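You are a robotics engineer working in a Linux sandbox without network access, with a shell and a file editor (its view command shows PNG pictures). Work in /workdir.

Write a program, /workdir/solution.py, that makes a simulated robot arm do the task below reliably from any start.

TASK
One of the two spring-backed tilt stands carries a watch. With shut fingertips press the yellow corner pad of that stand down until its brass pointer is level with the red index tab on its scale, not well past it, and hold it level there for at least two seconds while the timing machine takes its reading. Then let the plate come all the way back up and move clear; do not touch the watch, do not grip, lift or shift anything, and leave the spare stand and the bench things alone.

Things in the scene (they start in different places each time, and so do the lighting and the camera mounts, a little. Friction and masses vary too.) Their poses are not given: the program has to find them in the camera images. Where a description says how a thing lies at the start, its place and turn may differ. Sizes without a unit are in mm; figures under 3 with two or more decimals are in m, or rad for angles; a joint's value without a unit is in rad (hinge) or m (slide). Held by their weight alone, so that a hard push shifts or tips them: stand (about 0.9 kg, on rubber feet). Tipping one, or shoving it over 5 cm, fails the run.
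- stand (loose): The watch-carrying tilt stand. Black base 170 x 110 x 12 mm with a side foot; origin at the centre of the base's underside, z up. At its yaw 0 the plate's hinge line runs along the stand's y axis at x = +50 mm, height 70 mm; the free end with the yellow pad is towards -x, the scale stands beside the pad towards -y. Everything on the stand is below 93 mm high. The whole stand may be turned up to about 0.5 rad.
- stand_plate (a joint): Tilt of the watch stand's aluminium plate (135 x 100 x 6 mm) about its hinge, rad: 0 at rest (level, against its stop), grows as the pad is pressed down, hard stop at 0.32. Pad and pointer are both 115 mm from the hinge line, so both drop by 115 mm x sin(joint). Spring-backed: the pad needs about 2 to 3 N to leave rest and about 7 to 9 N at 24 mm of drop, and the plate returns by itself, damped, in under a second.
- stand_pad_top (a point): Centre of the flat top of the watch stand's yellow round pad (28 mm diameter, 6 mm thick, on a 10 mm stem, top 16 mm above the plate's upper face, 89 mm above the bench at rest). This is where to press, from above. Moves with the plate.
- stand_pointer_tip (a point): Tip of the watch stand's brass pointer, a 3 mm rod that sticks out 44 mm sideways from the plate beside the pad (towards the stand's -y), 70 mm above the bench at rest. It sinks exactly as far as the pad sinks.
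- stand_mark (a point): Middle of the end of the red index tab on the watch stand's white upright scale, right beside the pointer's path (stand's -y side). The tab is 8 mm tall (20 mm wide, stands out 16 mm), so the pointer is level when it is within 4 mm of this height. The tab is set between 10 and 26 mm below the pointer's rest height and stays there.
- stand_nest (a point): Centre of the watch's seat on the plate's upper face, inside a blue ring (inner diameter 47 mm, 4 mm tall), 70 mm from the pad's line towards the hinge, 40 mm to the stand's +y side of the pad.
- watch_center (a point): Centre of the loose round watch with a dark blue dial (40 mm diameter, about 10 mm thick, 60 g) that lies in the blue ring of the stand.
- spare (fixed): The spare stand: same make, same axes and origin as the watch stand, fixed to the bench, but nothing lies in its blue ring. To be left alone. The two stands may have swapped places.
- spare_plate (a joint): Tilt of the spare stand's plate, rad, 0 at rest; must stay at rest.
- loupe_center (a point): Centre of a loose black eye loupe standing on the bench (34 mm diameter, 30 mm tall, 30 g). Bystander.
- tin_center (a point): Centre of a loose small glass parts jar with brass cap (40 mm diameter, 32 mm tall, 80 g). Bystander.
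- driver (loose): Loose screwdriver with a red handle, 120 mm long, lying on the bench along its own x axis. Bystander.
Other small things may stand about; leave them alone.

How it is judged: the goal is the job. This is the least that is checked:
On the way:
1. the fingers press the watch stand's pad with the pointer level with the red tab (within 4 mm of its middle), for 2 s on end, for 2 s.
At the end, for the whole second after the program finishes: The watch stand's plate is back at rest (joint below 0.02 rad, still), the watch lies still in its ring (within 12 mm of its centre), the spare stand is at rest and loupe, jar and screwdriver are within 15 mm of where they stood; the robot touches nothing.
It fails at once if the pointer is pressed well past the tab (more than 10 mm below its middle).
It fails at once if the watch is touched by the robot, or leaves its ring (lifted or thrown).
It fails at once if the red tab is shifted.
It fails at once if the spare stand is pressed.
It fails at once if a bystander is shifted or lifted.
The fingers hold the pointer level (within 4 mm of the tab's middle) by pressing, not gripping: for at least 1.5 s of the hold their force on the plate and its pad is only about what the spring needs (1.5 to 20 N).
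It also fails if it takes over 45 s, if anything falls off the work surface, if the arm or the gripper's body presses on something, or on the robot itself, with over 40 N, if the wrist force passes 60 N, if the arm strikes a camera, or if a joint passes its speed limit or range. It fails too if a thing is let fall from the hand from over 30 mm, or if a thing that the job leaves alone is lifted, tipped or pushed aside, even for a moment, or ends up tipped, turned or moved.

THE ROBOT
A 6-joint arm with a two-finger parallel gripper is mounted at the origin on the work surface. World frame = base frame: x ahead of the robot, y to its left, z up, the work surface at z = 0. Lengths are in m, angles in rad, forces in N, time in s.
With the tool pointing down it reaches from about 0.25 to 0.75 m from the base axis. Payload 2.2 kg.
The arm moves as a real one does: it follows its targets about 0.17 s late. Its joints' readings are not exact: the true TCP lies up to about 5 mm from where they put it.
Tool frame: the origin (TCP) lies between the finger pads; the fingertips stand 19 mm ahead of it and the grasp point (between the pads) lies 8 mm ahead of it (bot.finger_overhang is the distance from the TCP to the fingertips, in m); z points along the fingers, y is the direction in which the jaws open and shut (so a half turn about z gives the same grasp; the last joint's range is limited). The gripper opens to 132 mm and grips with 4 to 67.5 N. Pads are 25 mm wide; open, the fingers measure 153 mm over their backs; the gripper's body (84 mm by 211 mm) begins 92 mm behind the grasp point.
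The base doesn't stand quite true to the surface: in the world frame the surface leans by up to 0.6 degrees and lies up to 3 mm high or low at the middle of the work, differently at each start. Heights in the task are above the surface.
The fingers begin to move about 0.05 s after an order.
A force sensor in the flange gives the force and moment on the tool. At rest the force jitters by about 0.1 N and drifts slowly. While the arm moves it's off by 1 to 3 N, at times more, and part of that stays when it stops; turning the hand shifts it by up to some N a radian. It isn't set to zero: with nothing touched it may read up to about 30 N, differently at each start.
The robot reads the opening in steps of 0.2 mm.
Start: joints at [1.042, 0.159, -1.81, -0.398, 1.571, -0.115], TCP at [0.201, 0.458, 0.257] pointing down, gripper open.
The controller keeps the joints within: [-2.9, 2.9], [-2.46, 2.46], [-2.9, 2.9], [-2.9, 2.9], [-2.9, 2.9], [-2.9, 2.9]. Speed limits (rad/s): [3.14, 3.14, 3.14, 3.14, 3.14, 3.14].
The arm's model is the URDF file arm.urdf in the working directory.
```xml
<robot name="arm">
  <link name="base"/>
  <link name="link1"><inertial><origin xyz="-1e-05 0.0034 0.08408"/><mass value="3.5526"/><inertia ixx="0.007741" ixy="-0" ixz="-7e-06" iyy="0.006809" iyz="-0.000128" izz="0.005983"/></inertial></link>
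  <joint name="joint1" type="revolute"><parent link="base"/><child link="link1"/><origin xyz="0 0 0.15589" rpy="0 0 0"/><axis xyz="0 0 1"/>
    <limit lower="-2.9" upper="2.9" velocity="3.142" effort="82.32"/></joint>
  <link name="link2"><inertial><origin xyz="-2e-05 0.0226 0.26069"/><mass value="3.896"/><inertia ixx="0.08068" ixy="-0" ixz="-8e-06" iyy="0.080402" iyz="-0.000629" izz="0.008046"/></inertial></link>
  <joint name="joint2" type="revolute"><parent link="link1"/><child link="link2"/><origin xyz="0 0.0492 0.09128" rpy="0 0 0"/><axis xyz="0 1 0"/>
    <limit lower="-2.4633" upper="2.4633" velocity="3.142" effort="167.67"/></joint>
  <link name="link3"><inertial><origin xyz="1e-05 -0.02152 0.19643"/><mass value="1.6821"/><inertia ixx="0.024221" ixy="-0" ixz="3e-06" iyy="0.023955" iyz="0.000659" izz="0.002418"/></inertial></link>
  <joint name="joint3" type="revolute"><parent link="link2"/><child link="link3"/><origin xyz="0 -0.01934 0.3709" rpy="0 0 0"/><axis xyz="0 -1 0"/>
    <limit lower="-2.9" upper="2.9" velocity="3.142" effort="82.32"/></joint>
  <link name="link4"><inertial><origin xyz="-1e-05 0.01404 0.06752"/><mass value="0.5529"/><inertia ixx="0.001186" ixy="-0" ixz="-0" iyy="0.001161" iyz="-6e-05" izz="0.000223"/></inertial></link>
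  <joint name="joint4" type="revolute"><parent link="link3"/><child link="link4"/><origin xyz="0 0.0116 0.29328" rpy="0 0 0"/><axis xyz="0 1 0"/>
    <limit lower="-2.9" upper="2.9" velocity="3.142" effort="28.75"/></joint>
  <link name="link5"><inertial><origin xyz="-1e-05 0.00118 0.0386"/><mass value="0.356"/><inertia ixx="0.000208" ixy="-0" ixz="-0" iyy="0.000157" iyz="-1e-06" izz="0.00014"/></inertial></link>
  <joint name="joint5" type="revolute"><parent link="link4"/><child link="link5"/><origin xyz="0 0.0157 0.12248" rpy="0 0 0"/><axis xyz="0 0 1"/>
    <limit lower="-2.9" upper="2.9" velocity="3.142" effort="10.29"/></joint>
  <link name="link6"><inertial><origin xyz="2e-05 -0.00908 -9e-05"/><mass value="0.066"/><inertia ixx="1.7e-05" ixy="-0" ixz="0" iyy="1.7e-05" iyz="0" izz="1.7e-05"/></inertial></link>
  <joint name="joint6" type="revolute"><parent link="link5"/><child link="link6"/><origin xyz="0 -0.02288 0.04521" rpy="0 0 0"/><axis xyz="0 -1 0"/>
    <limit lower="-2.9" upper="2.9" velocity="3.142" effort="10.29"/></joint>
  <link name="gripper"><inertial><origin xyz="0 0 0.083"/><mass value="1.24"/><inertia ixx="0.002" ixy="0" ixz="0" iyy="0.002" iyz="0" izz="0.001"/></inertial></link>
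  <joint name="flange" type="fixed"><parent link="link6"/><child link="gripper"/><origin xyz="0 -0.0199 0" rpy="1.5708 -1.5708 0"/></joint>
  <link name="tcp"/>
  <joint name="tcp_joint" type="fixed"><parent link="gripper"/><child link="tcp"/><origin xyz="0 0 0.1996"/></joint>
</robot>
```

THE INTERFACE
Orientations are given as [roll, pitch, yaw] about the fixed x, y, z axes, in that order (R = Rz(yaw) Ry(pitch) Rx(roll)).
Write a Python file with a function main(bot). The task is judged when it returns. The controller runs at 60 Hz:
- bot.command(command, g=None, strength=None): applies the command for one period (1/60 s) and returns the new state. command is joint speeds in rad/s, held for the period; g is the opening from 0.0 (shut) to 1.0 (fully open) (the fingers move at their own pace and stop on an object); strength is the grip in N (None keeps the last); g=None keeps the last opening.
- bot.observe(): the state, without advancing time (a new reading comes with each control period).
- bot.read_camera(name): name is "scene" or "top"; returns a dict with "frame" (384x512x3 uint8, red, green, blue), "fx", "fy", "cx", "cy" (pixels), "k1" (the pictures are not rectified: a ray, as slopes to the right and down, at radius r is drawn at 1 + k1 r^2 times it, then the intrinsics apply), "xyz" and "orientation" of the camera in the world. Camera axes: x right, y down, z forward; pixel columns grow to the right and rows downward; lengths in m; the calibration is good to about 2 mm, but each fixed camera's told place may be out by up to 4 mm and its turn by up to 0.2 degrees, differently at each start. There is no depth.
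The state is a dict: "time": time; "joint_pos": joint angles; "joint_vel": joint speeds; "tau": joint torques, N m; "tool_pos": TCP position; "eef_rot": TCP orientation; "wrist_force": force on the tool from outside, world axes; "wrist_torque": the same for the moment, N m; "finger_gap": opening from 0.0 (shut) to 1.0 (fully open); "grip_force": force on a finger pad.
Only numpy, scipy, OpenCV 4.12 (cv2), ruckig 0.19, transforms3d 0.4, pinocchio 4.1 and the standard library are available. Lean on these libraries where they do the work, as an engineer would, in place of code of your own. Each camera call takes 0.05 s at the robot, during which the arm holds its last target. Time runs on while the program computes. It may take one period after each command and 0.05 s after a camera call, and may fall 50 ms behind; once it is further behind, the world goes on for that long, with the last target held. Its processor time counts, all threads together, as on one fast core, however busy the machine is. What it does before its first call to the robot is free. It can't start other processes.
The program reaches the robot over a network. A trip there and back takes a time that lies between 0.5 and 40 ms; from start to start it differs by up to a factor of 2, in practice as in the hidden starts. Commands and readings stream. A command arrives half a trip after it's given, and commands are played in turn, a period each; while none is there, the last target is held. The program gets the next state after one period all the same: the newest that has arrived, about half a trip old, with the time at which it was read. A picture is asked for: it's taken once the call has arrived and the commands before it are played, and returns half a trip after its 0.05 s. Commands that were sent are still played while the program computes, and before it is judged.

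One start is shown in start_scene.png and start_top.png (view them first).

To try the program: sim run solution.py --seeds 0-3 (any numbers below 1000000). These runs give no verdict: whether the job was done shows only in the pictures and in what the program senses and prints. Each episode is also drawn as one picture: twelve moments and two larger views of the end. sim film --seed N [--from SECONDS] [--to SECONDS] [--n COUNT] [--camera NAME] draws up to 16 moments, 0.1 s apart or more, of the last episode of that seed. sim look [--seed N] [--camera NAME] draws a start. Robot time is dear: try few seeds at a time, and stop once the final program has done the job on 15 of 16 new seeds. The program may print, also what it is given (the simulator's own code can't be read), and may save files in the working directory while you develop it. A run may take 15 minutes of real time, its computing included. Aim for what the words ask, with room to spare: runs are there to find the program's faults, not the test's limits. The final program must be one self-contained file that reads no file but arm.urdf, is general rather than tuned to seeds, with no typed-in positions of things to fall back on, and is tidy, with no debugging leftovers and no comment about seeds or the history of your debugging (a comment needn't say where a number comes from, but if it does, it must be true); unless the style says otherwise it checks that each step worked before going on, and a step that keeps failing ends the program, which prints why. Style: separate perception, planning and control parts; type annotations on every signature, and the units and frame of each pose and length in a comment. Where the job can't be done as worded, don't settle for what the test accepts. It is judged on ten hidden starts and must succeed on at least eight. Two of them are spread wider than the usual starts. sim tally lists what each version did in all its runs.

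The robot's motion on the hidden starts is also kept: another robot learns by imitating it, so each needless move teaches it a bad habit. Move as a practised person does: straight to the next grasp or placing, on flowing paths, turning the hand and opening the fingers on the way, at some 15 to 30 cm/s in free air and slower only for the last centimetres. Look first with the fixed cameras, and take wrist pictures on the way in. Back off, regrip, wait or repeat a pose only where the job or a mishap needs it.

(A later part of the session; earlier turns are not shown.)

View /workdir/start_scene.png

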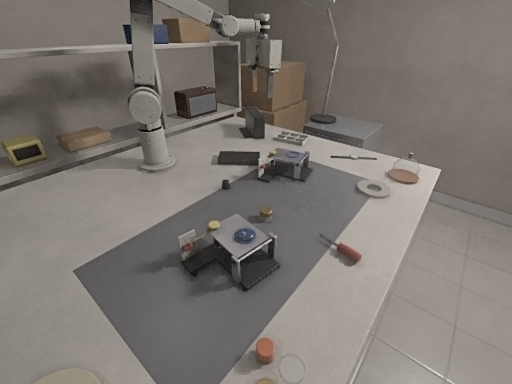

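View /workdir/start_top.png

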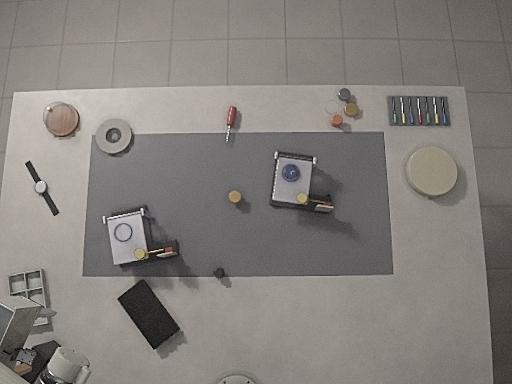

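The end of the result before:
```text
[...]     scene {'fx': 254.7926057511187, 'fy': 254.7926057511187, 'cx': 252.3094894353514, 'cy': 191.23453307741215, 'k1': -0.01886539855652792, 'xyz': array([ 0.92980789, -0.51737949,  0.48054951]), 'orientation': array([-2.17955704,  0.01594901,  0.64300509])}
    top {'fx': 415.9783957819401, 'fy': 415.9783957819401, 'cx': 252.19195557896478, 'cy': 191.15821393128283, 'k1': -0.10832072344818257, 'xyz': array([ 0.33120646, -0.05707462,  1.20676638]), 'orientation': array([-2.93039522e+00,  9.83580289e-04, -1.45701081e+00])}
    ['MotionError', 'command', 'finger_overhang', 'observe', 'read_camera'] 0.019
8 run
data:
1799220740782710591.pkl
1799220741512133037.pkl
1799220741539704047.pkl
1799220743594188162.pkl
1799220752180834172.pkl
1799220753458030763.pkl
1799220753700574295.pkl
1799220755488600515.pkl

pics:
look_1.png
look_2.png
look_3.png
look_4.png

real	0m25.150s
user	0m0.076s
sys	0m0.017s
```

```bash
cd /workdir; python -c "
import pickle,glob,cv2,os,numpy as np
xs=[0.93737718,0.94319144,0.95634271,0.95076939,0.95657342,0.9427532,0.94212658,0.92980789]
for f in glob.glob('data/17*.pkl'):
    d=pickle.load(open(f,'rb')); os.rename(f,'data/s%d.pkl'%np.argmin(abs(np.array(xs)-d['scene'][0]['xyz'][0])))
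D=[pickle.load(open('data/s%d.pkl'%i,'rb')) for i in range(8)]
for n in ('scene','top'):
    im=[d[n][0]['frame'][...,::-1] for d in D]+[D[0][n][1]['frame'][...,::-1]]
    cv2.imwrite('/tmp/%s.png'%n,np.vstack([np.hstack(im[i*3:i*3+3]) for i in range(3)]))
    print(np.std(D[0][n][0]['frame'].astype(float)-D[0][n][1]['frame']))
"
```

View /tmp/scene.png

View /tmp/top.png

```text
2.1549152302313233
3.6363830763502087
```

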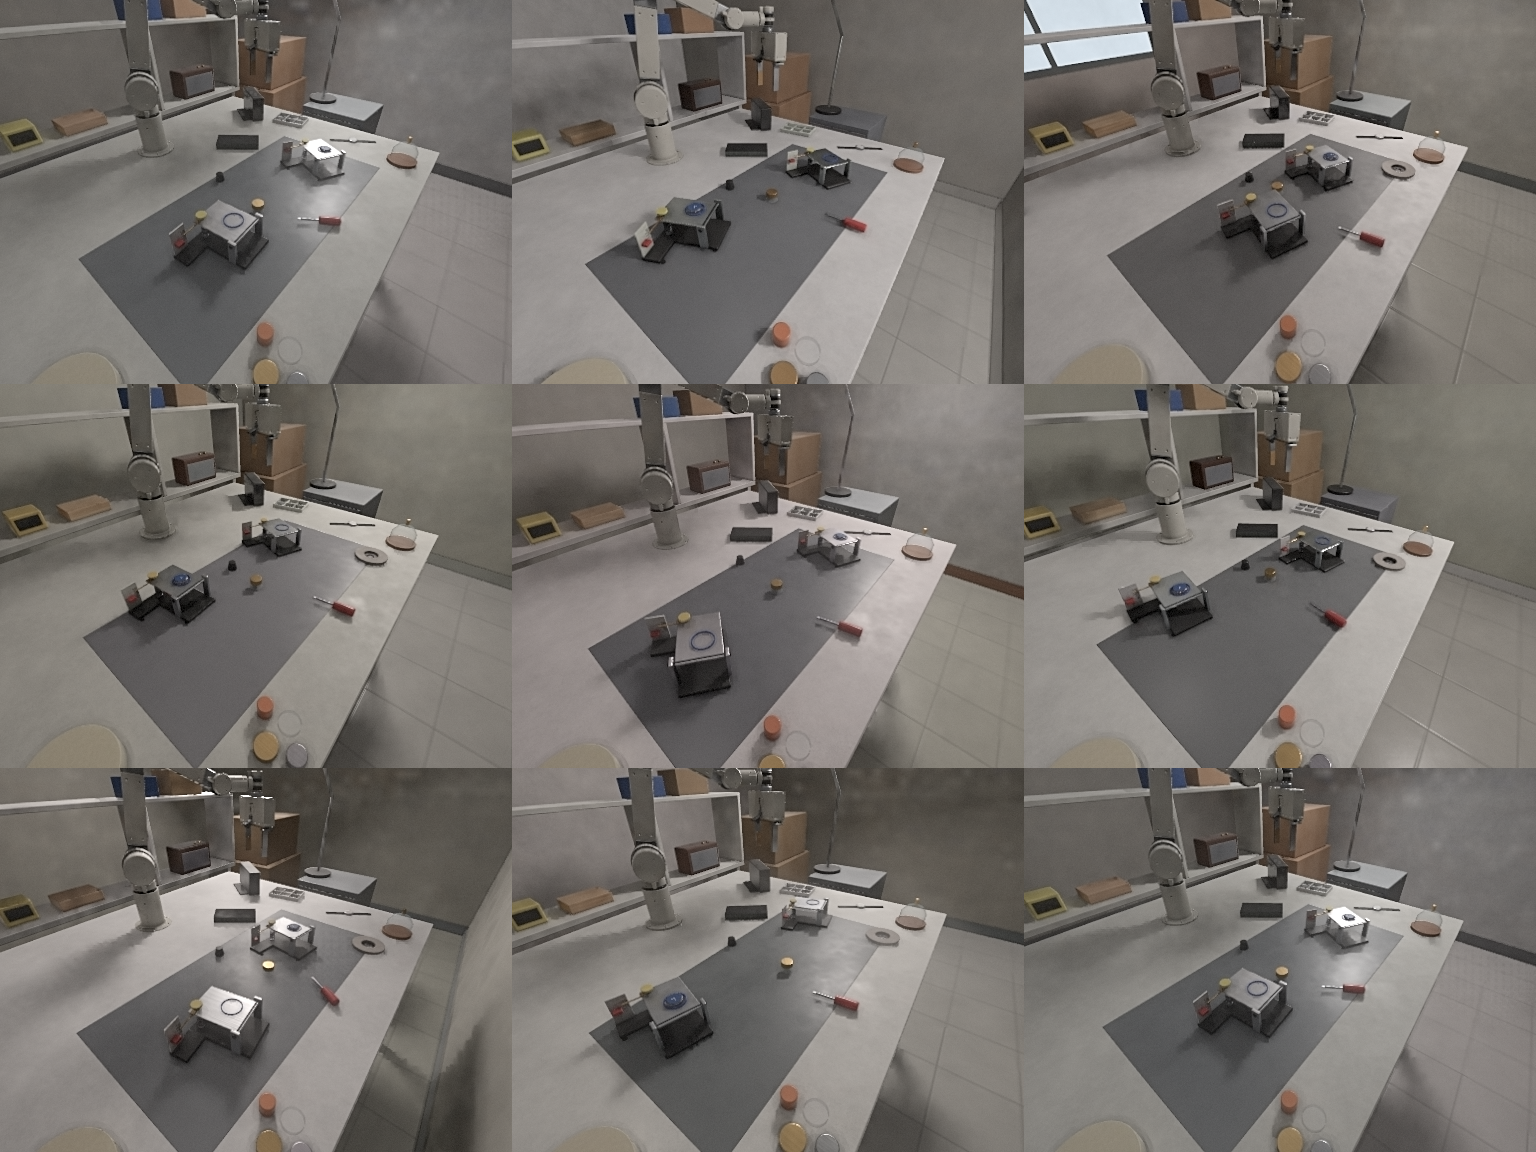

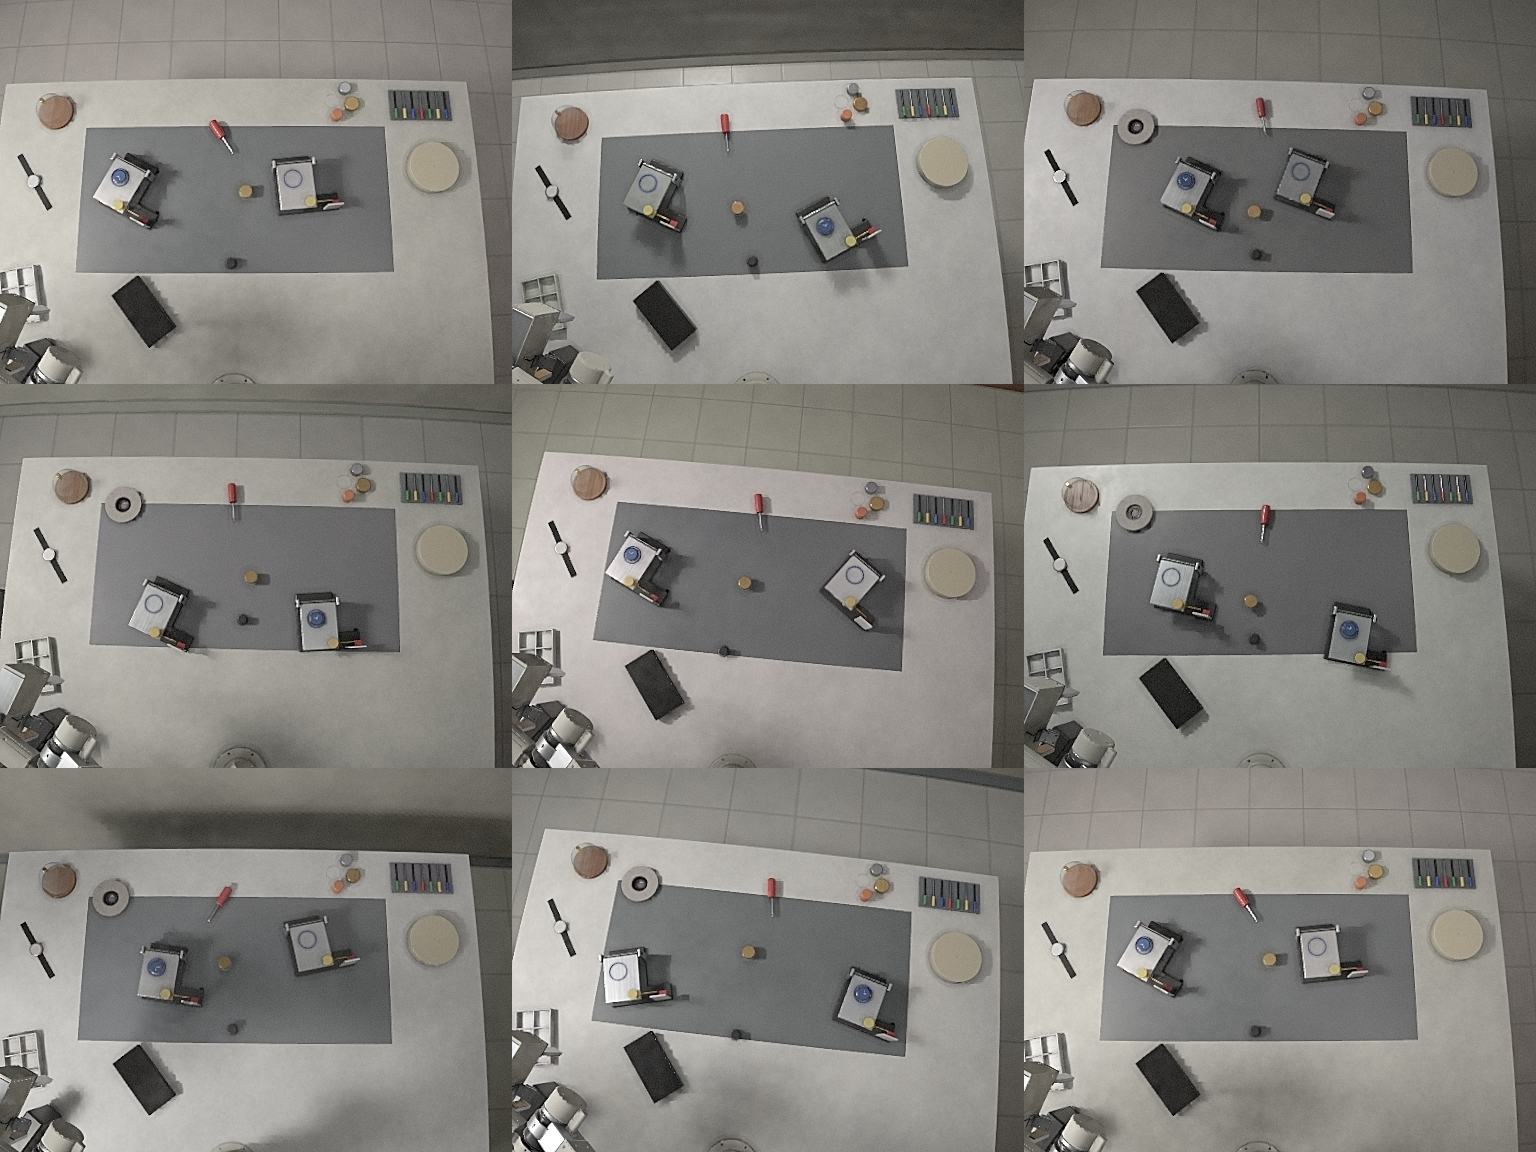

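```bash
cd /workdir; cat > dev.py <<'E'
import pickle,cv2,numpy as np
from transforms3d.euler import euler2mat
def load(i): return pickle.load(open('data/s%d.pkl'%i,'rb'))
def avg(d,n): return np.mean([f['frame'] for f in d[n]],0).astype(np.float32)
def proj(c,P):
    q=(np.asarray(P)-c['xyz'])@euler2mat(*c['orientation']); s=q[...,:2]/q[...,2:]
    s=s*(1+c['k1']*(s**2).sum(-1,keepdims=True)); return s*[c['fx'],c['fy']]+[c['cx'],c['cy']]
def back(c,uv,z):
    s=(np.asarray(uv,float)-[c['cx'],c['cy']])/[c['fx'],c['fy']];u=s.copy()
    for _ in range(10):u=s/(1+c['k1']*(u**2).sum(-1,keepdims=True))
    r=euler2mat(*c['orientation'])@np.append(u,1);return c['xyz']+r*(z-c['xyz'][2])/r[2]
pads={0:[(119,206),(311,201)],1:[(136,211),(338,241)],2:[(162,208),(281,199)],3:[(154,249),(333,259)],4:[(117,198),(338,218)],5:[(153,223),(335,274)],6:[(165,226),(327,198)],7:[(122,229),(355,255)]}
E
python -c "
from dev import *
for side in (0,1):
  T=[]
  for i in range(8):
    d=load(i);P=back(d['top'][0],pads[i][side],.089);print(i,P)
    u=proj(d['scene'][0],P).astype(int);w=(36,60)[side]
    im=avg(d,'scene')[u[1]-w*2//3:u[1]+w*4//3,u[0]-w*5//6:u[0]+w*7//6]
    T.append(cv2.resize(im[...,::-1]*1.3,(600,600),interpolation=cv2.INTER_CUBIC))
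  T.append(T[0]*0)
  cv2.imwrite('/tmp/c%d.png'%side,np.vstack([np.hstack(T[i*3:i*3+3]) for i in range(3)]))
"
```

View /tmp/c0.png

View /tmp/c1.png

```text
0 [0.53464854 0.31325605 0.089     ]
1 [0.53050617 0.28630904 0.089     ]
2 [0.52356234 0.19809388 0.089     ]
3 [0.38734962 0.23914609 0.089     ]
4 [0.52024786 0.3440229  0.089     ]
5 [0.47962386 0.22289683 0.089     ]
6 [0.47997299 0.18351093 0.089     ]
7 [0.4240319  0.31210744 0.089     ]
0 [ 0.54540859 -0.21247573  0.089     ]
1 [ 0.42408364 -0.26790503  0.089     ]
2 [ 0.55507322 -0.13115362  0.089     ]
3 [ 0.37180826 -0.24804955  0.089     ]
4 [ 0.52307874 -0.27861497  0.089     ]
5 [ 0.335634   -0.26730357  0.089     ]
6 [ 0.5627132  -0.26014311  0.089     ]
7 [ 0.4263232 -0.3228546  0.089    ]
[ WARN:0@0.418] global loadsave.cpp:1063 imwrite_ Unsupported depth image for selected encoder is fallbacked to CV_8U.
```

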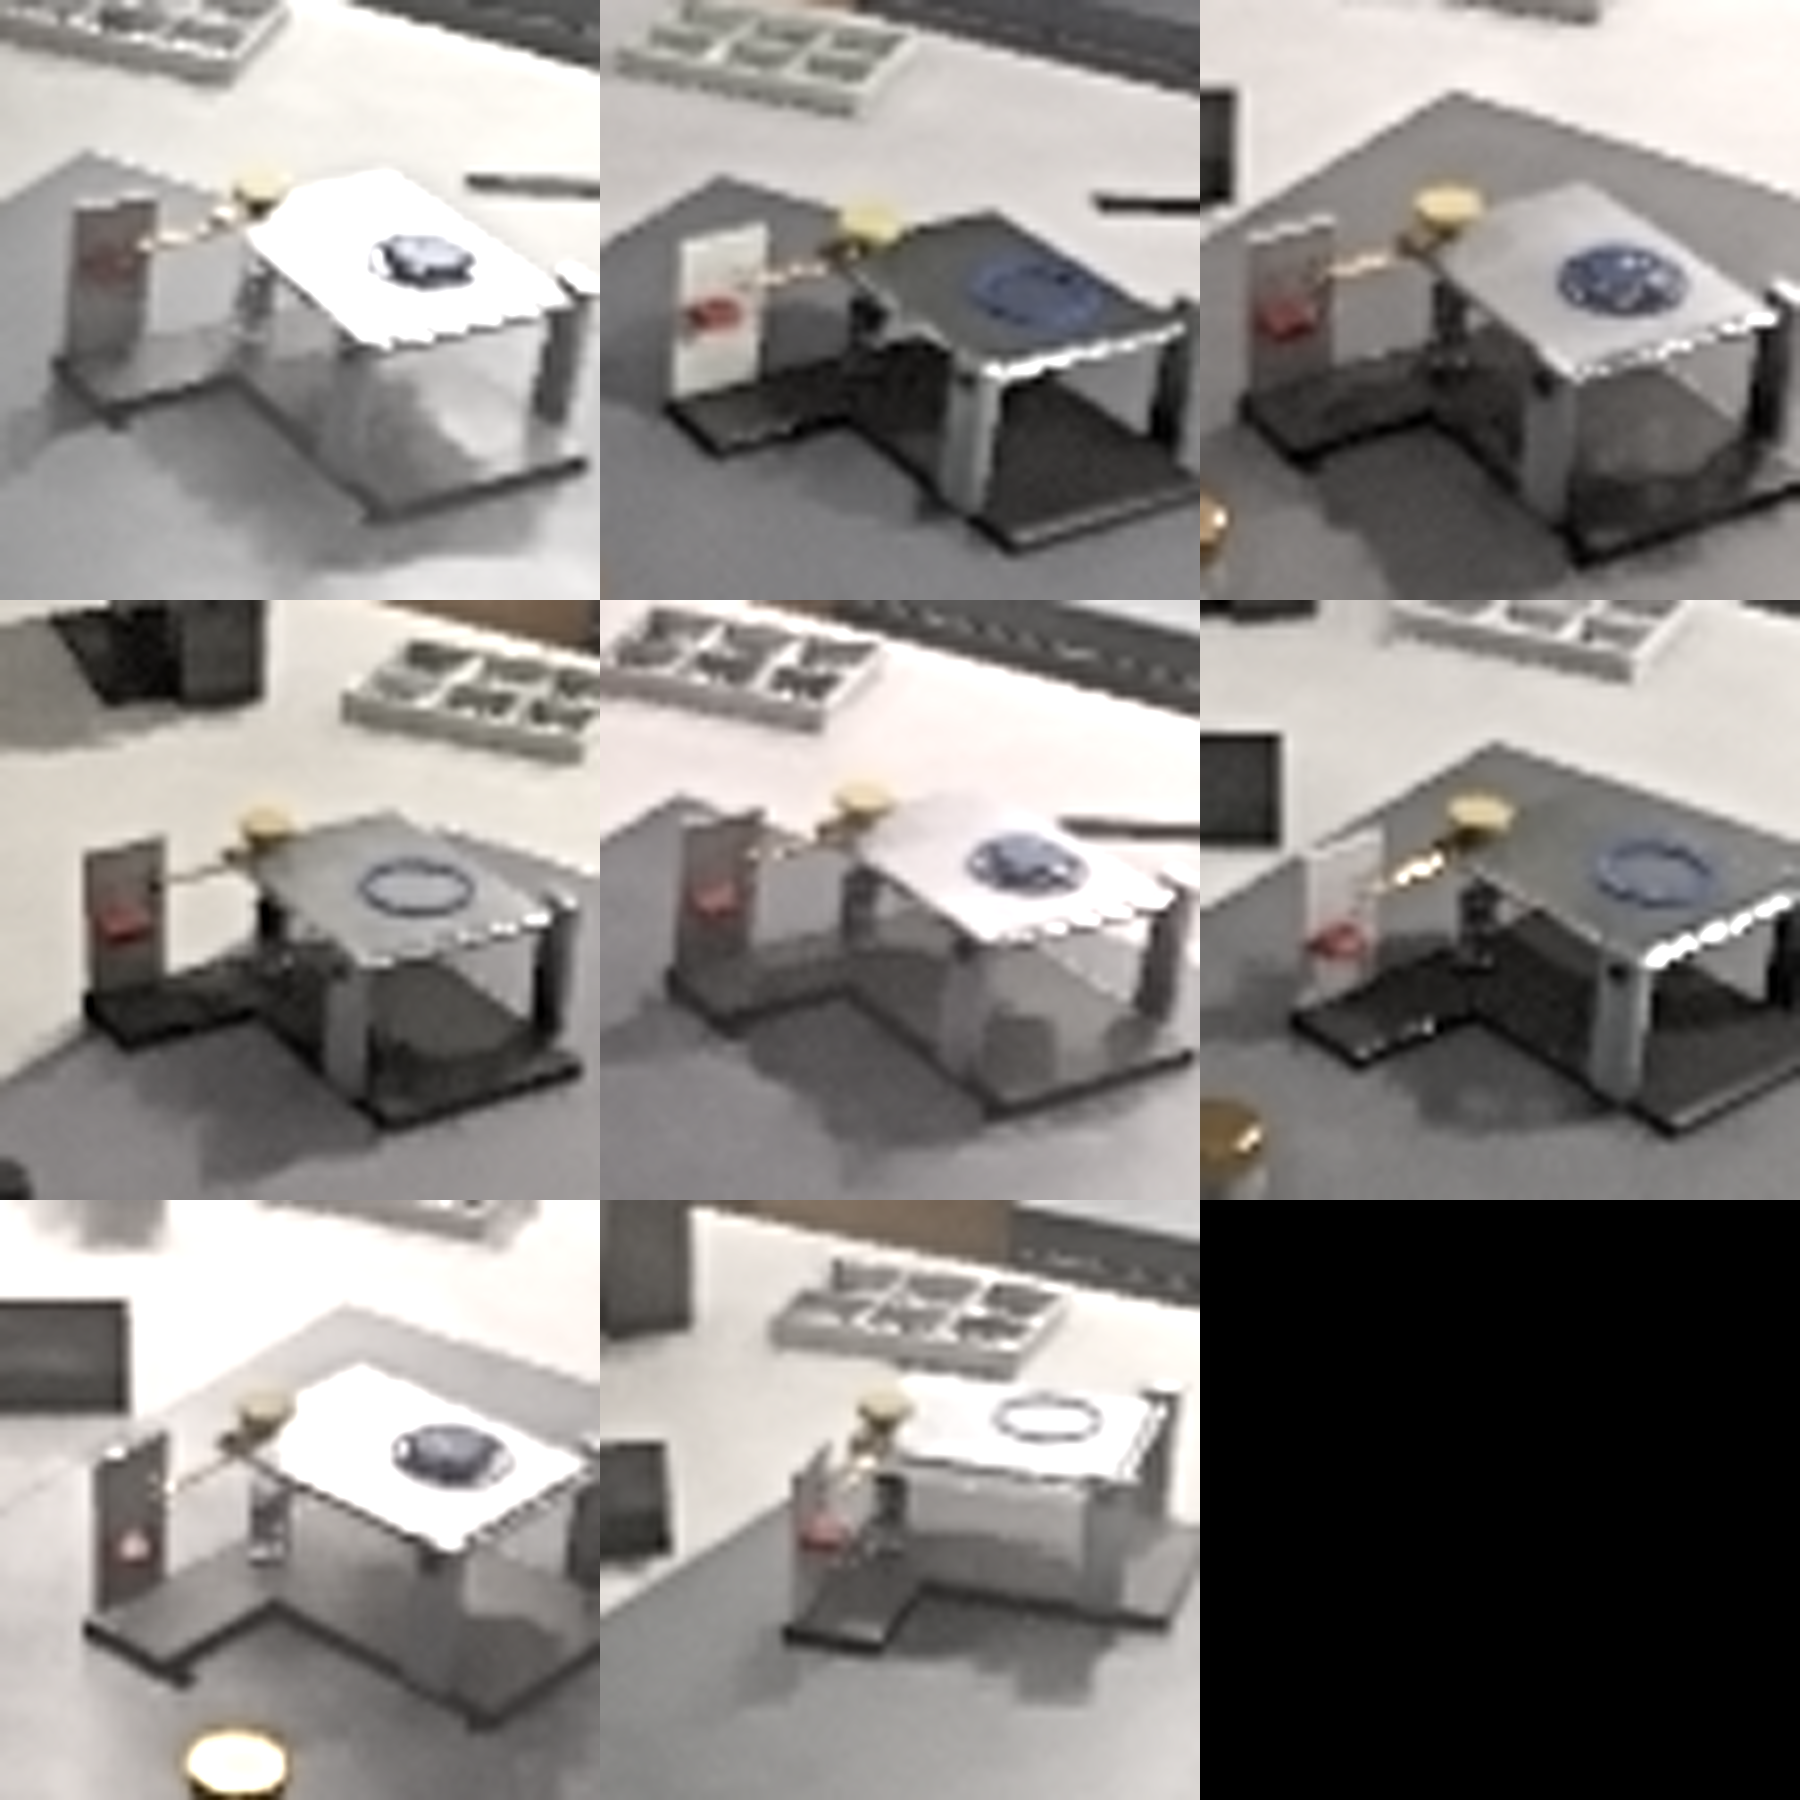

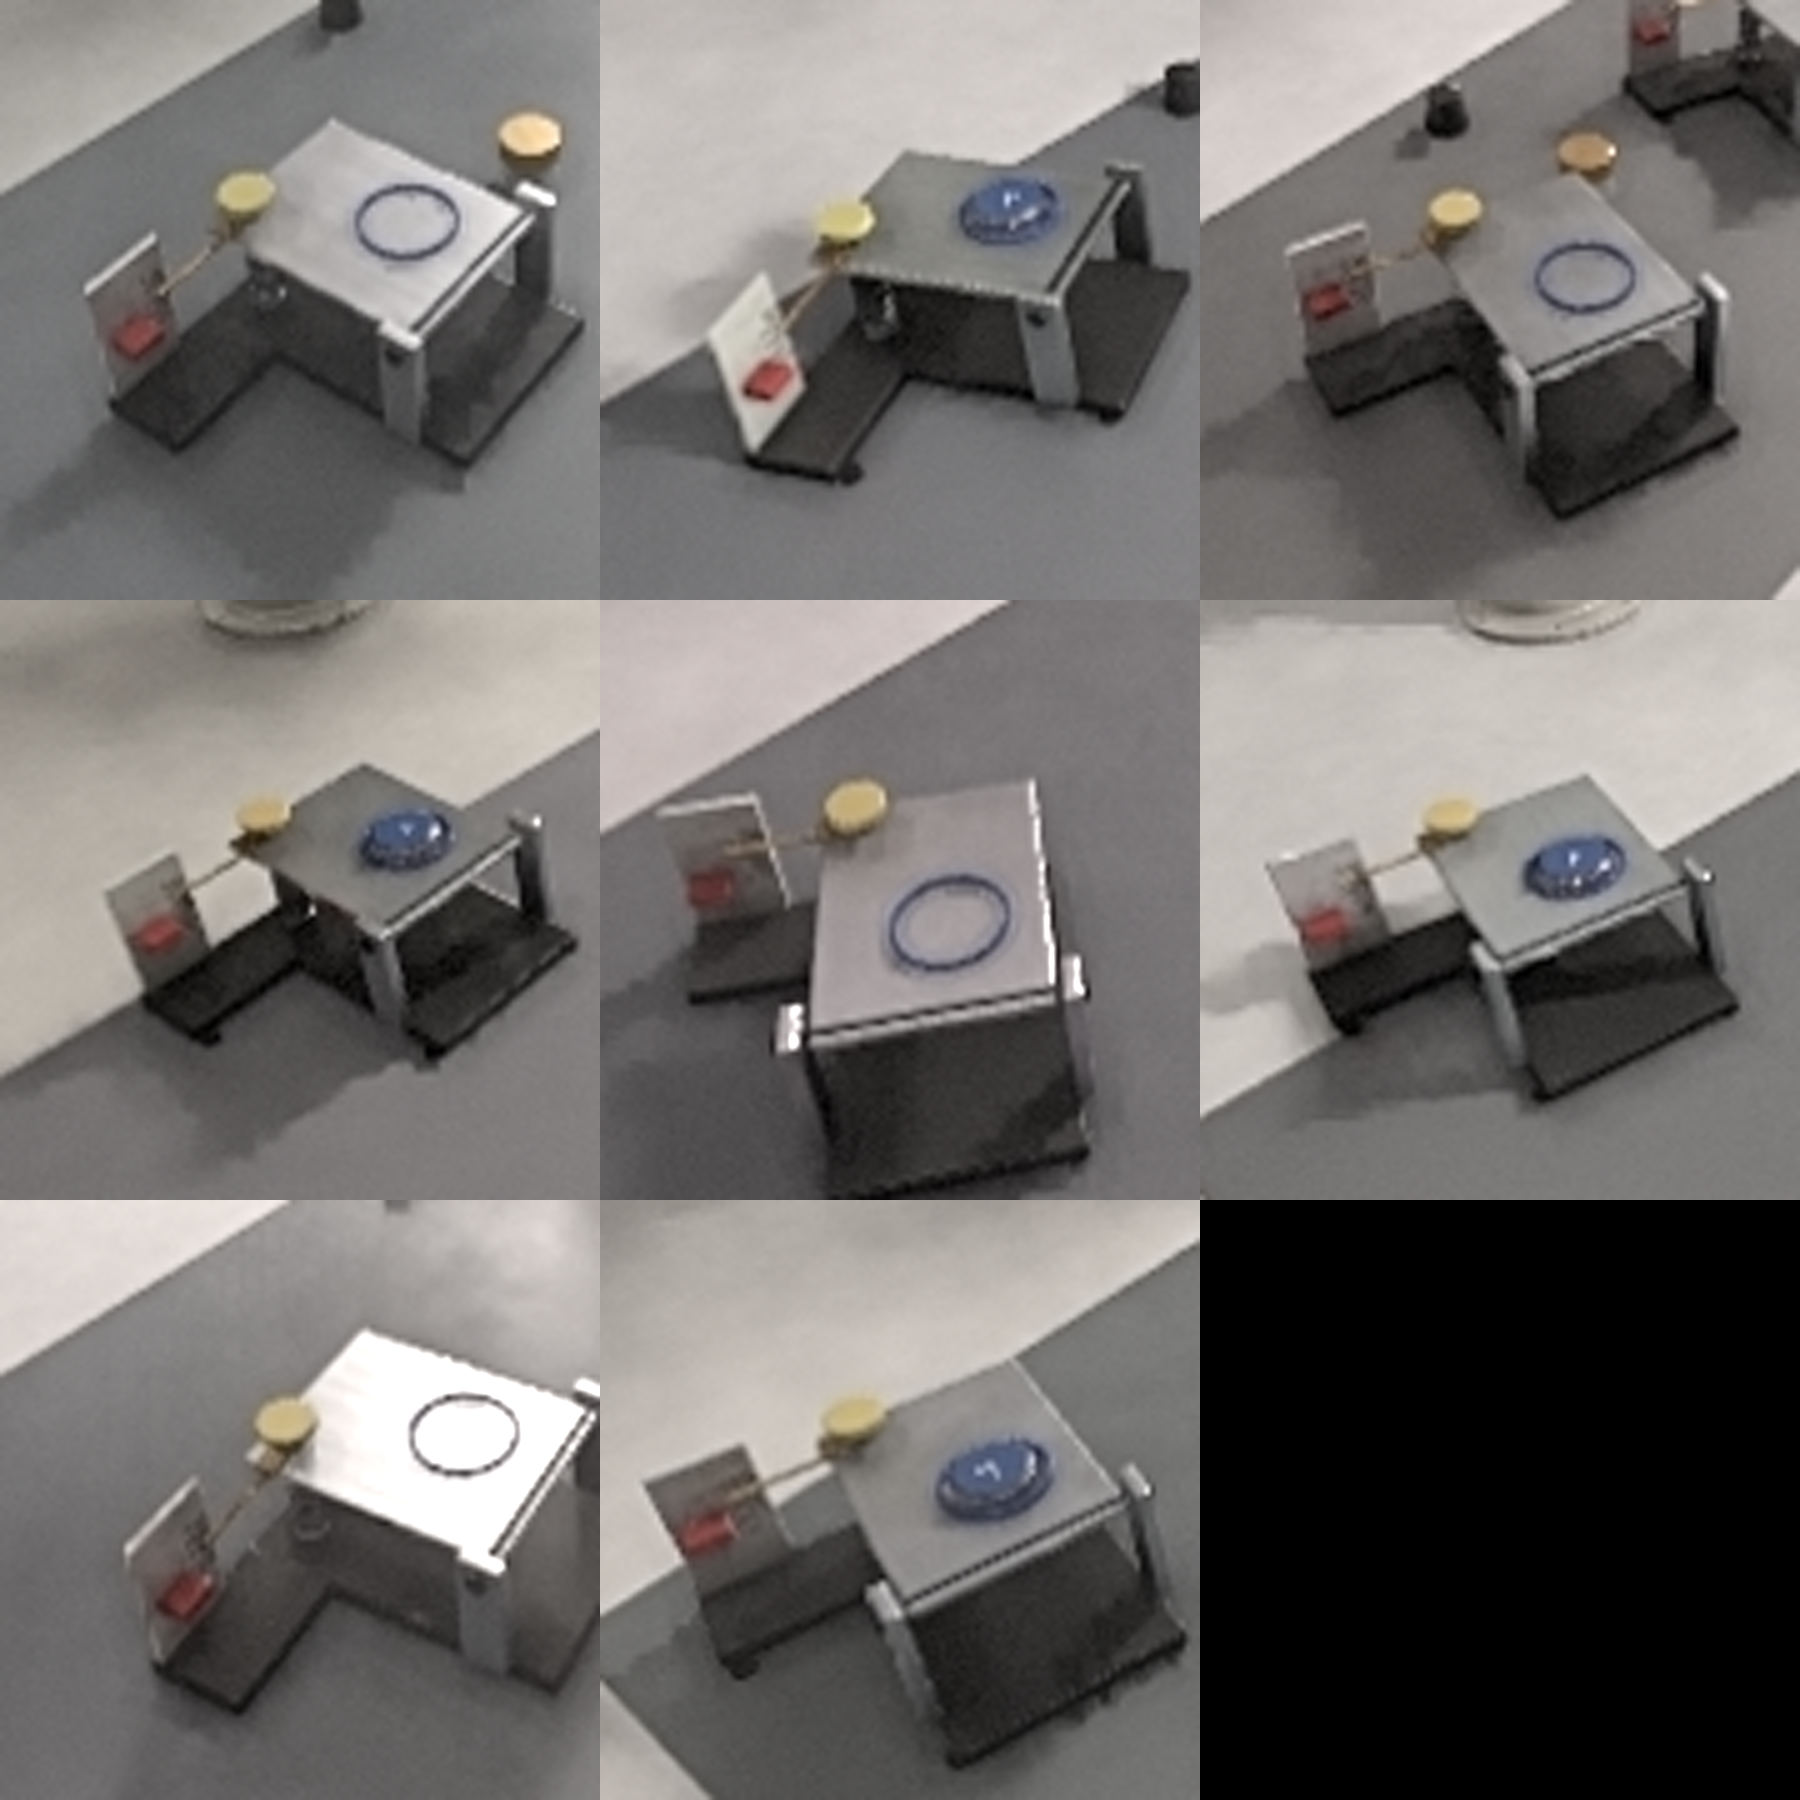

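```bash
cd /workdir; cat > coarse.py <<'E'
from dev import *
def coarse(d,i,side):
    c=d['top'][0];im=avg(d,'top');R,G,B=im.transpose(2,0,1)
    def cen(m,u,r,th):
        for _ in range(4):
            Y,X=np.mgrid[:384,:512];w=np.clip(m-th,0,None)*((X-u[0])**2+(Y-u[1])**2<r*r);u=np.array([(w*X).sum(),(w*Y).sum()])/w.sum()
        return u
    p=cen(np.minimum(R,G)-B,np.array(pads[i][side]),7,25)
    n=cen(B-R,p+[-8,-24],24,15); n=cen(B-R,n,14,12)
    P=back(c,p,.089);N=back(c,n,.078)
    return P,np.arctan2(*(N-P)[1::-1])-np.arctan2(40,70),np.linalg.norm((N-P)[:2])
if __name__=='__main__':
  T=[];S={}
  for i in range(8):
    d=load(i)
    for side in (0,1):
        P,yaw,l=coarse(d,i,side);print(i,P,yaw,l);S[i,side]=(P,yaw)
        X,Y=np.meshgrid(np.arange(-40,170,.25),np.arange(100,-110,-.25));cs,sn=np.cos(yaw),np.sin(yaw)
        o=[]
        for z in (.073,.012):
          W=np.stack([P[0]+(cs*X-sn*Y)/1e3,P[1]+(sn*X+cs*Y)/1e3,X*0+z],-1)
          for n in ('top','scene'):
            if n=='scene' and side==0: o.append(np.zeros(X.shape+(3,)));continue
            u=(proj(d[n][0],W)+(0 if n=='top' else 0)).astype(np.float32);o.append(cv2.remap(avg(d,n),u,None,cv2.INTER_CUBIC)*(1.3 if n=='top' else 2.6))
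        T.append(o)
  pickle.dump(S,open('data/coarse.pk','wb'))
  T=np.mean(T,0).clip(0,255).astype(np.uint8)
  for t in T:
    for k in range(0,840,40): t[k,::6]=(0,255,0);t[::6,k]=(0,255,0)
    t[400]=255;t[:,160]=255
  cv2.imwrite('/tmp/z.png',np.vstack([np.hstack(T[:2]),np.hstack(T[2:])])[...,::-1])
E
python coarse.py
```

View /tmp/z.png

```text
0 [0.53786391 0.31563977 0.089     ] -0.4383715406042835 0.08609496124814765
0 [ 0.54590386 -0.21113233  0.089     ] nan nan
1 [0.53314998 0.286436   0.089     ] -0.21062414333013108 0.0818017211195804
1 [ 0.42535413 -0.26943152  0.089     ] 0.4530894330993821 0.0795478406504013
2 [0.52354943 0.19657645 0.089     ] -0.3760110101919731 0.08400849962442193
2 [ 0.55796146 -0.13186787  0.089     ] nan nan
3 [0.38960935 0.23777361 0.089     ] nan nan
3 [ 0.37254956 -0.24833004  0.089     ] 0.0725892608128691 0.07933705132811995
4 [0.52237644 0.3439544  0.089     ] -0.37237721235619703 0.08439743997329031
4 [ 0.52409745 -0.27941327  0.089     ] nan nan
5 [0.48912897 0.2220372  0.089     ] nan nan
5 [ 0.33642713 -0.26917343  0.089     ] -0.23427231829913858 0.08132157440354827
6 [0.48201568 0.1827408  0.089     ] -0.09817864390552988 0.08321505888675967
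6 [ 0.58072398 -0.26101744  0.089     ] nan nan
7 [0.43335477 0.3170737  0.089     ] nan nan
7 [ 0.42825596 -0.3272756   0.089     ] -0.28932577171870866 0.08144551215394726
/workdir/coarse.py:6: RuntimeWarning: invalid value encountered in divide
  Y,X=np.mgrid[:384,:512];w=np.clip(m-th,0,None)*((X-u[0])**2+(Y-u[1])**2<r*r);u=np.array([(w*X).sum(),(w*Y).sum()])/w.sum()
```

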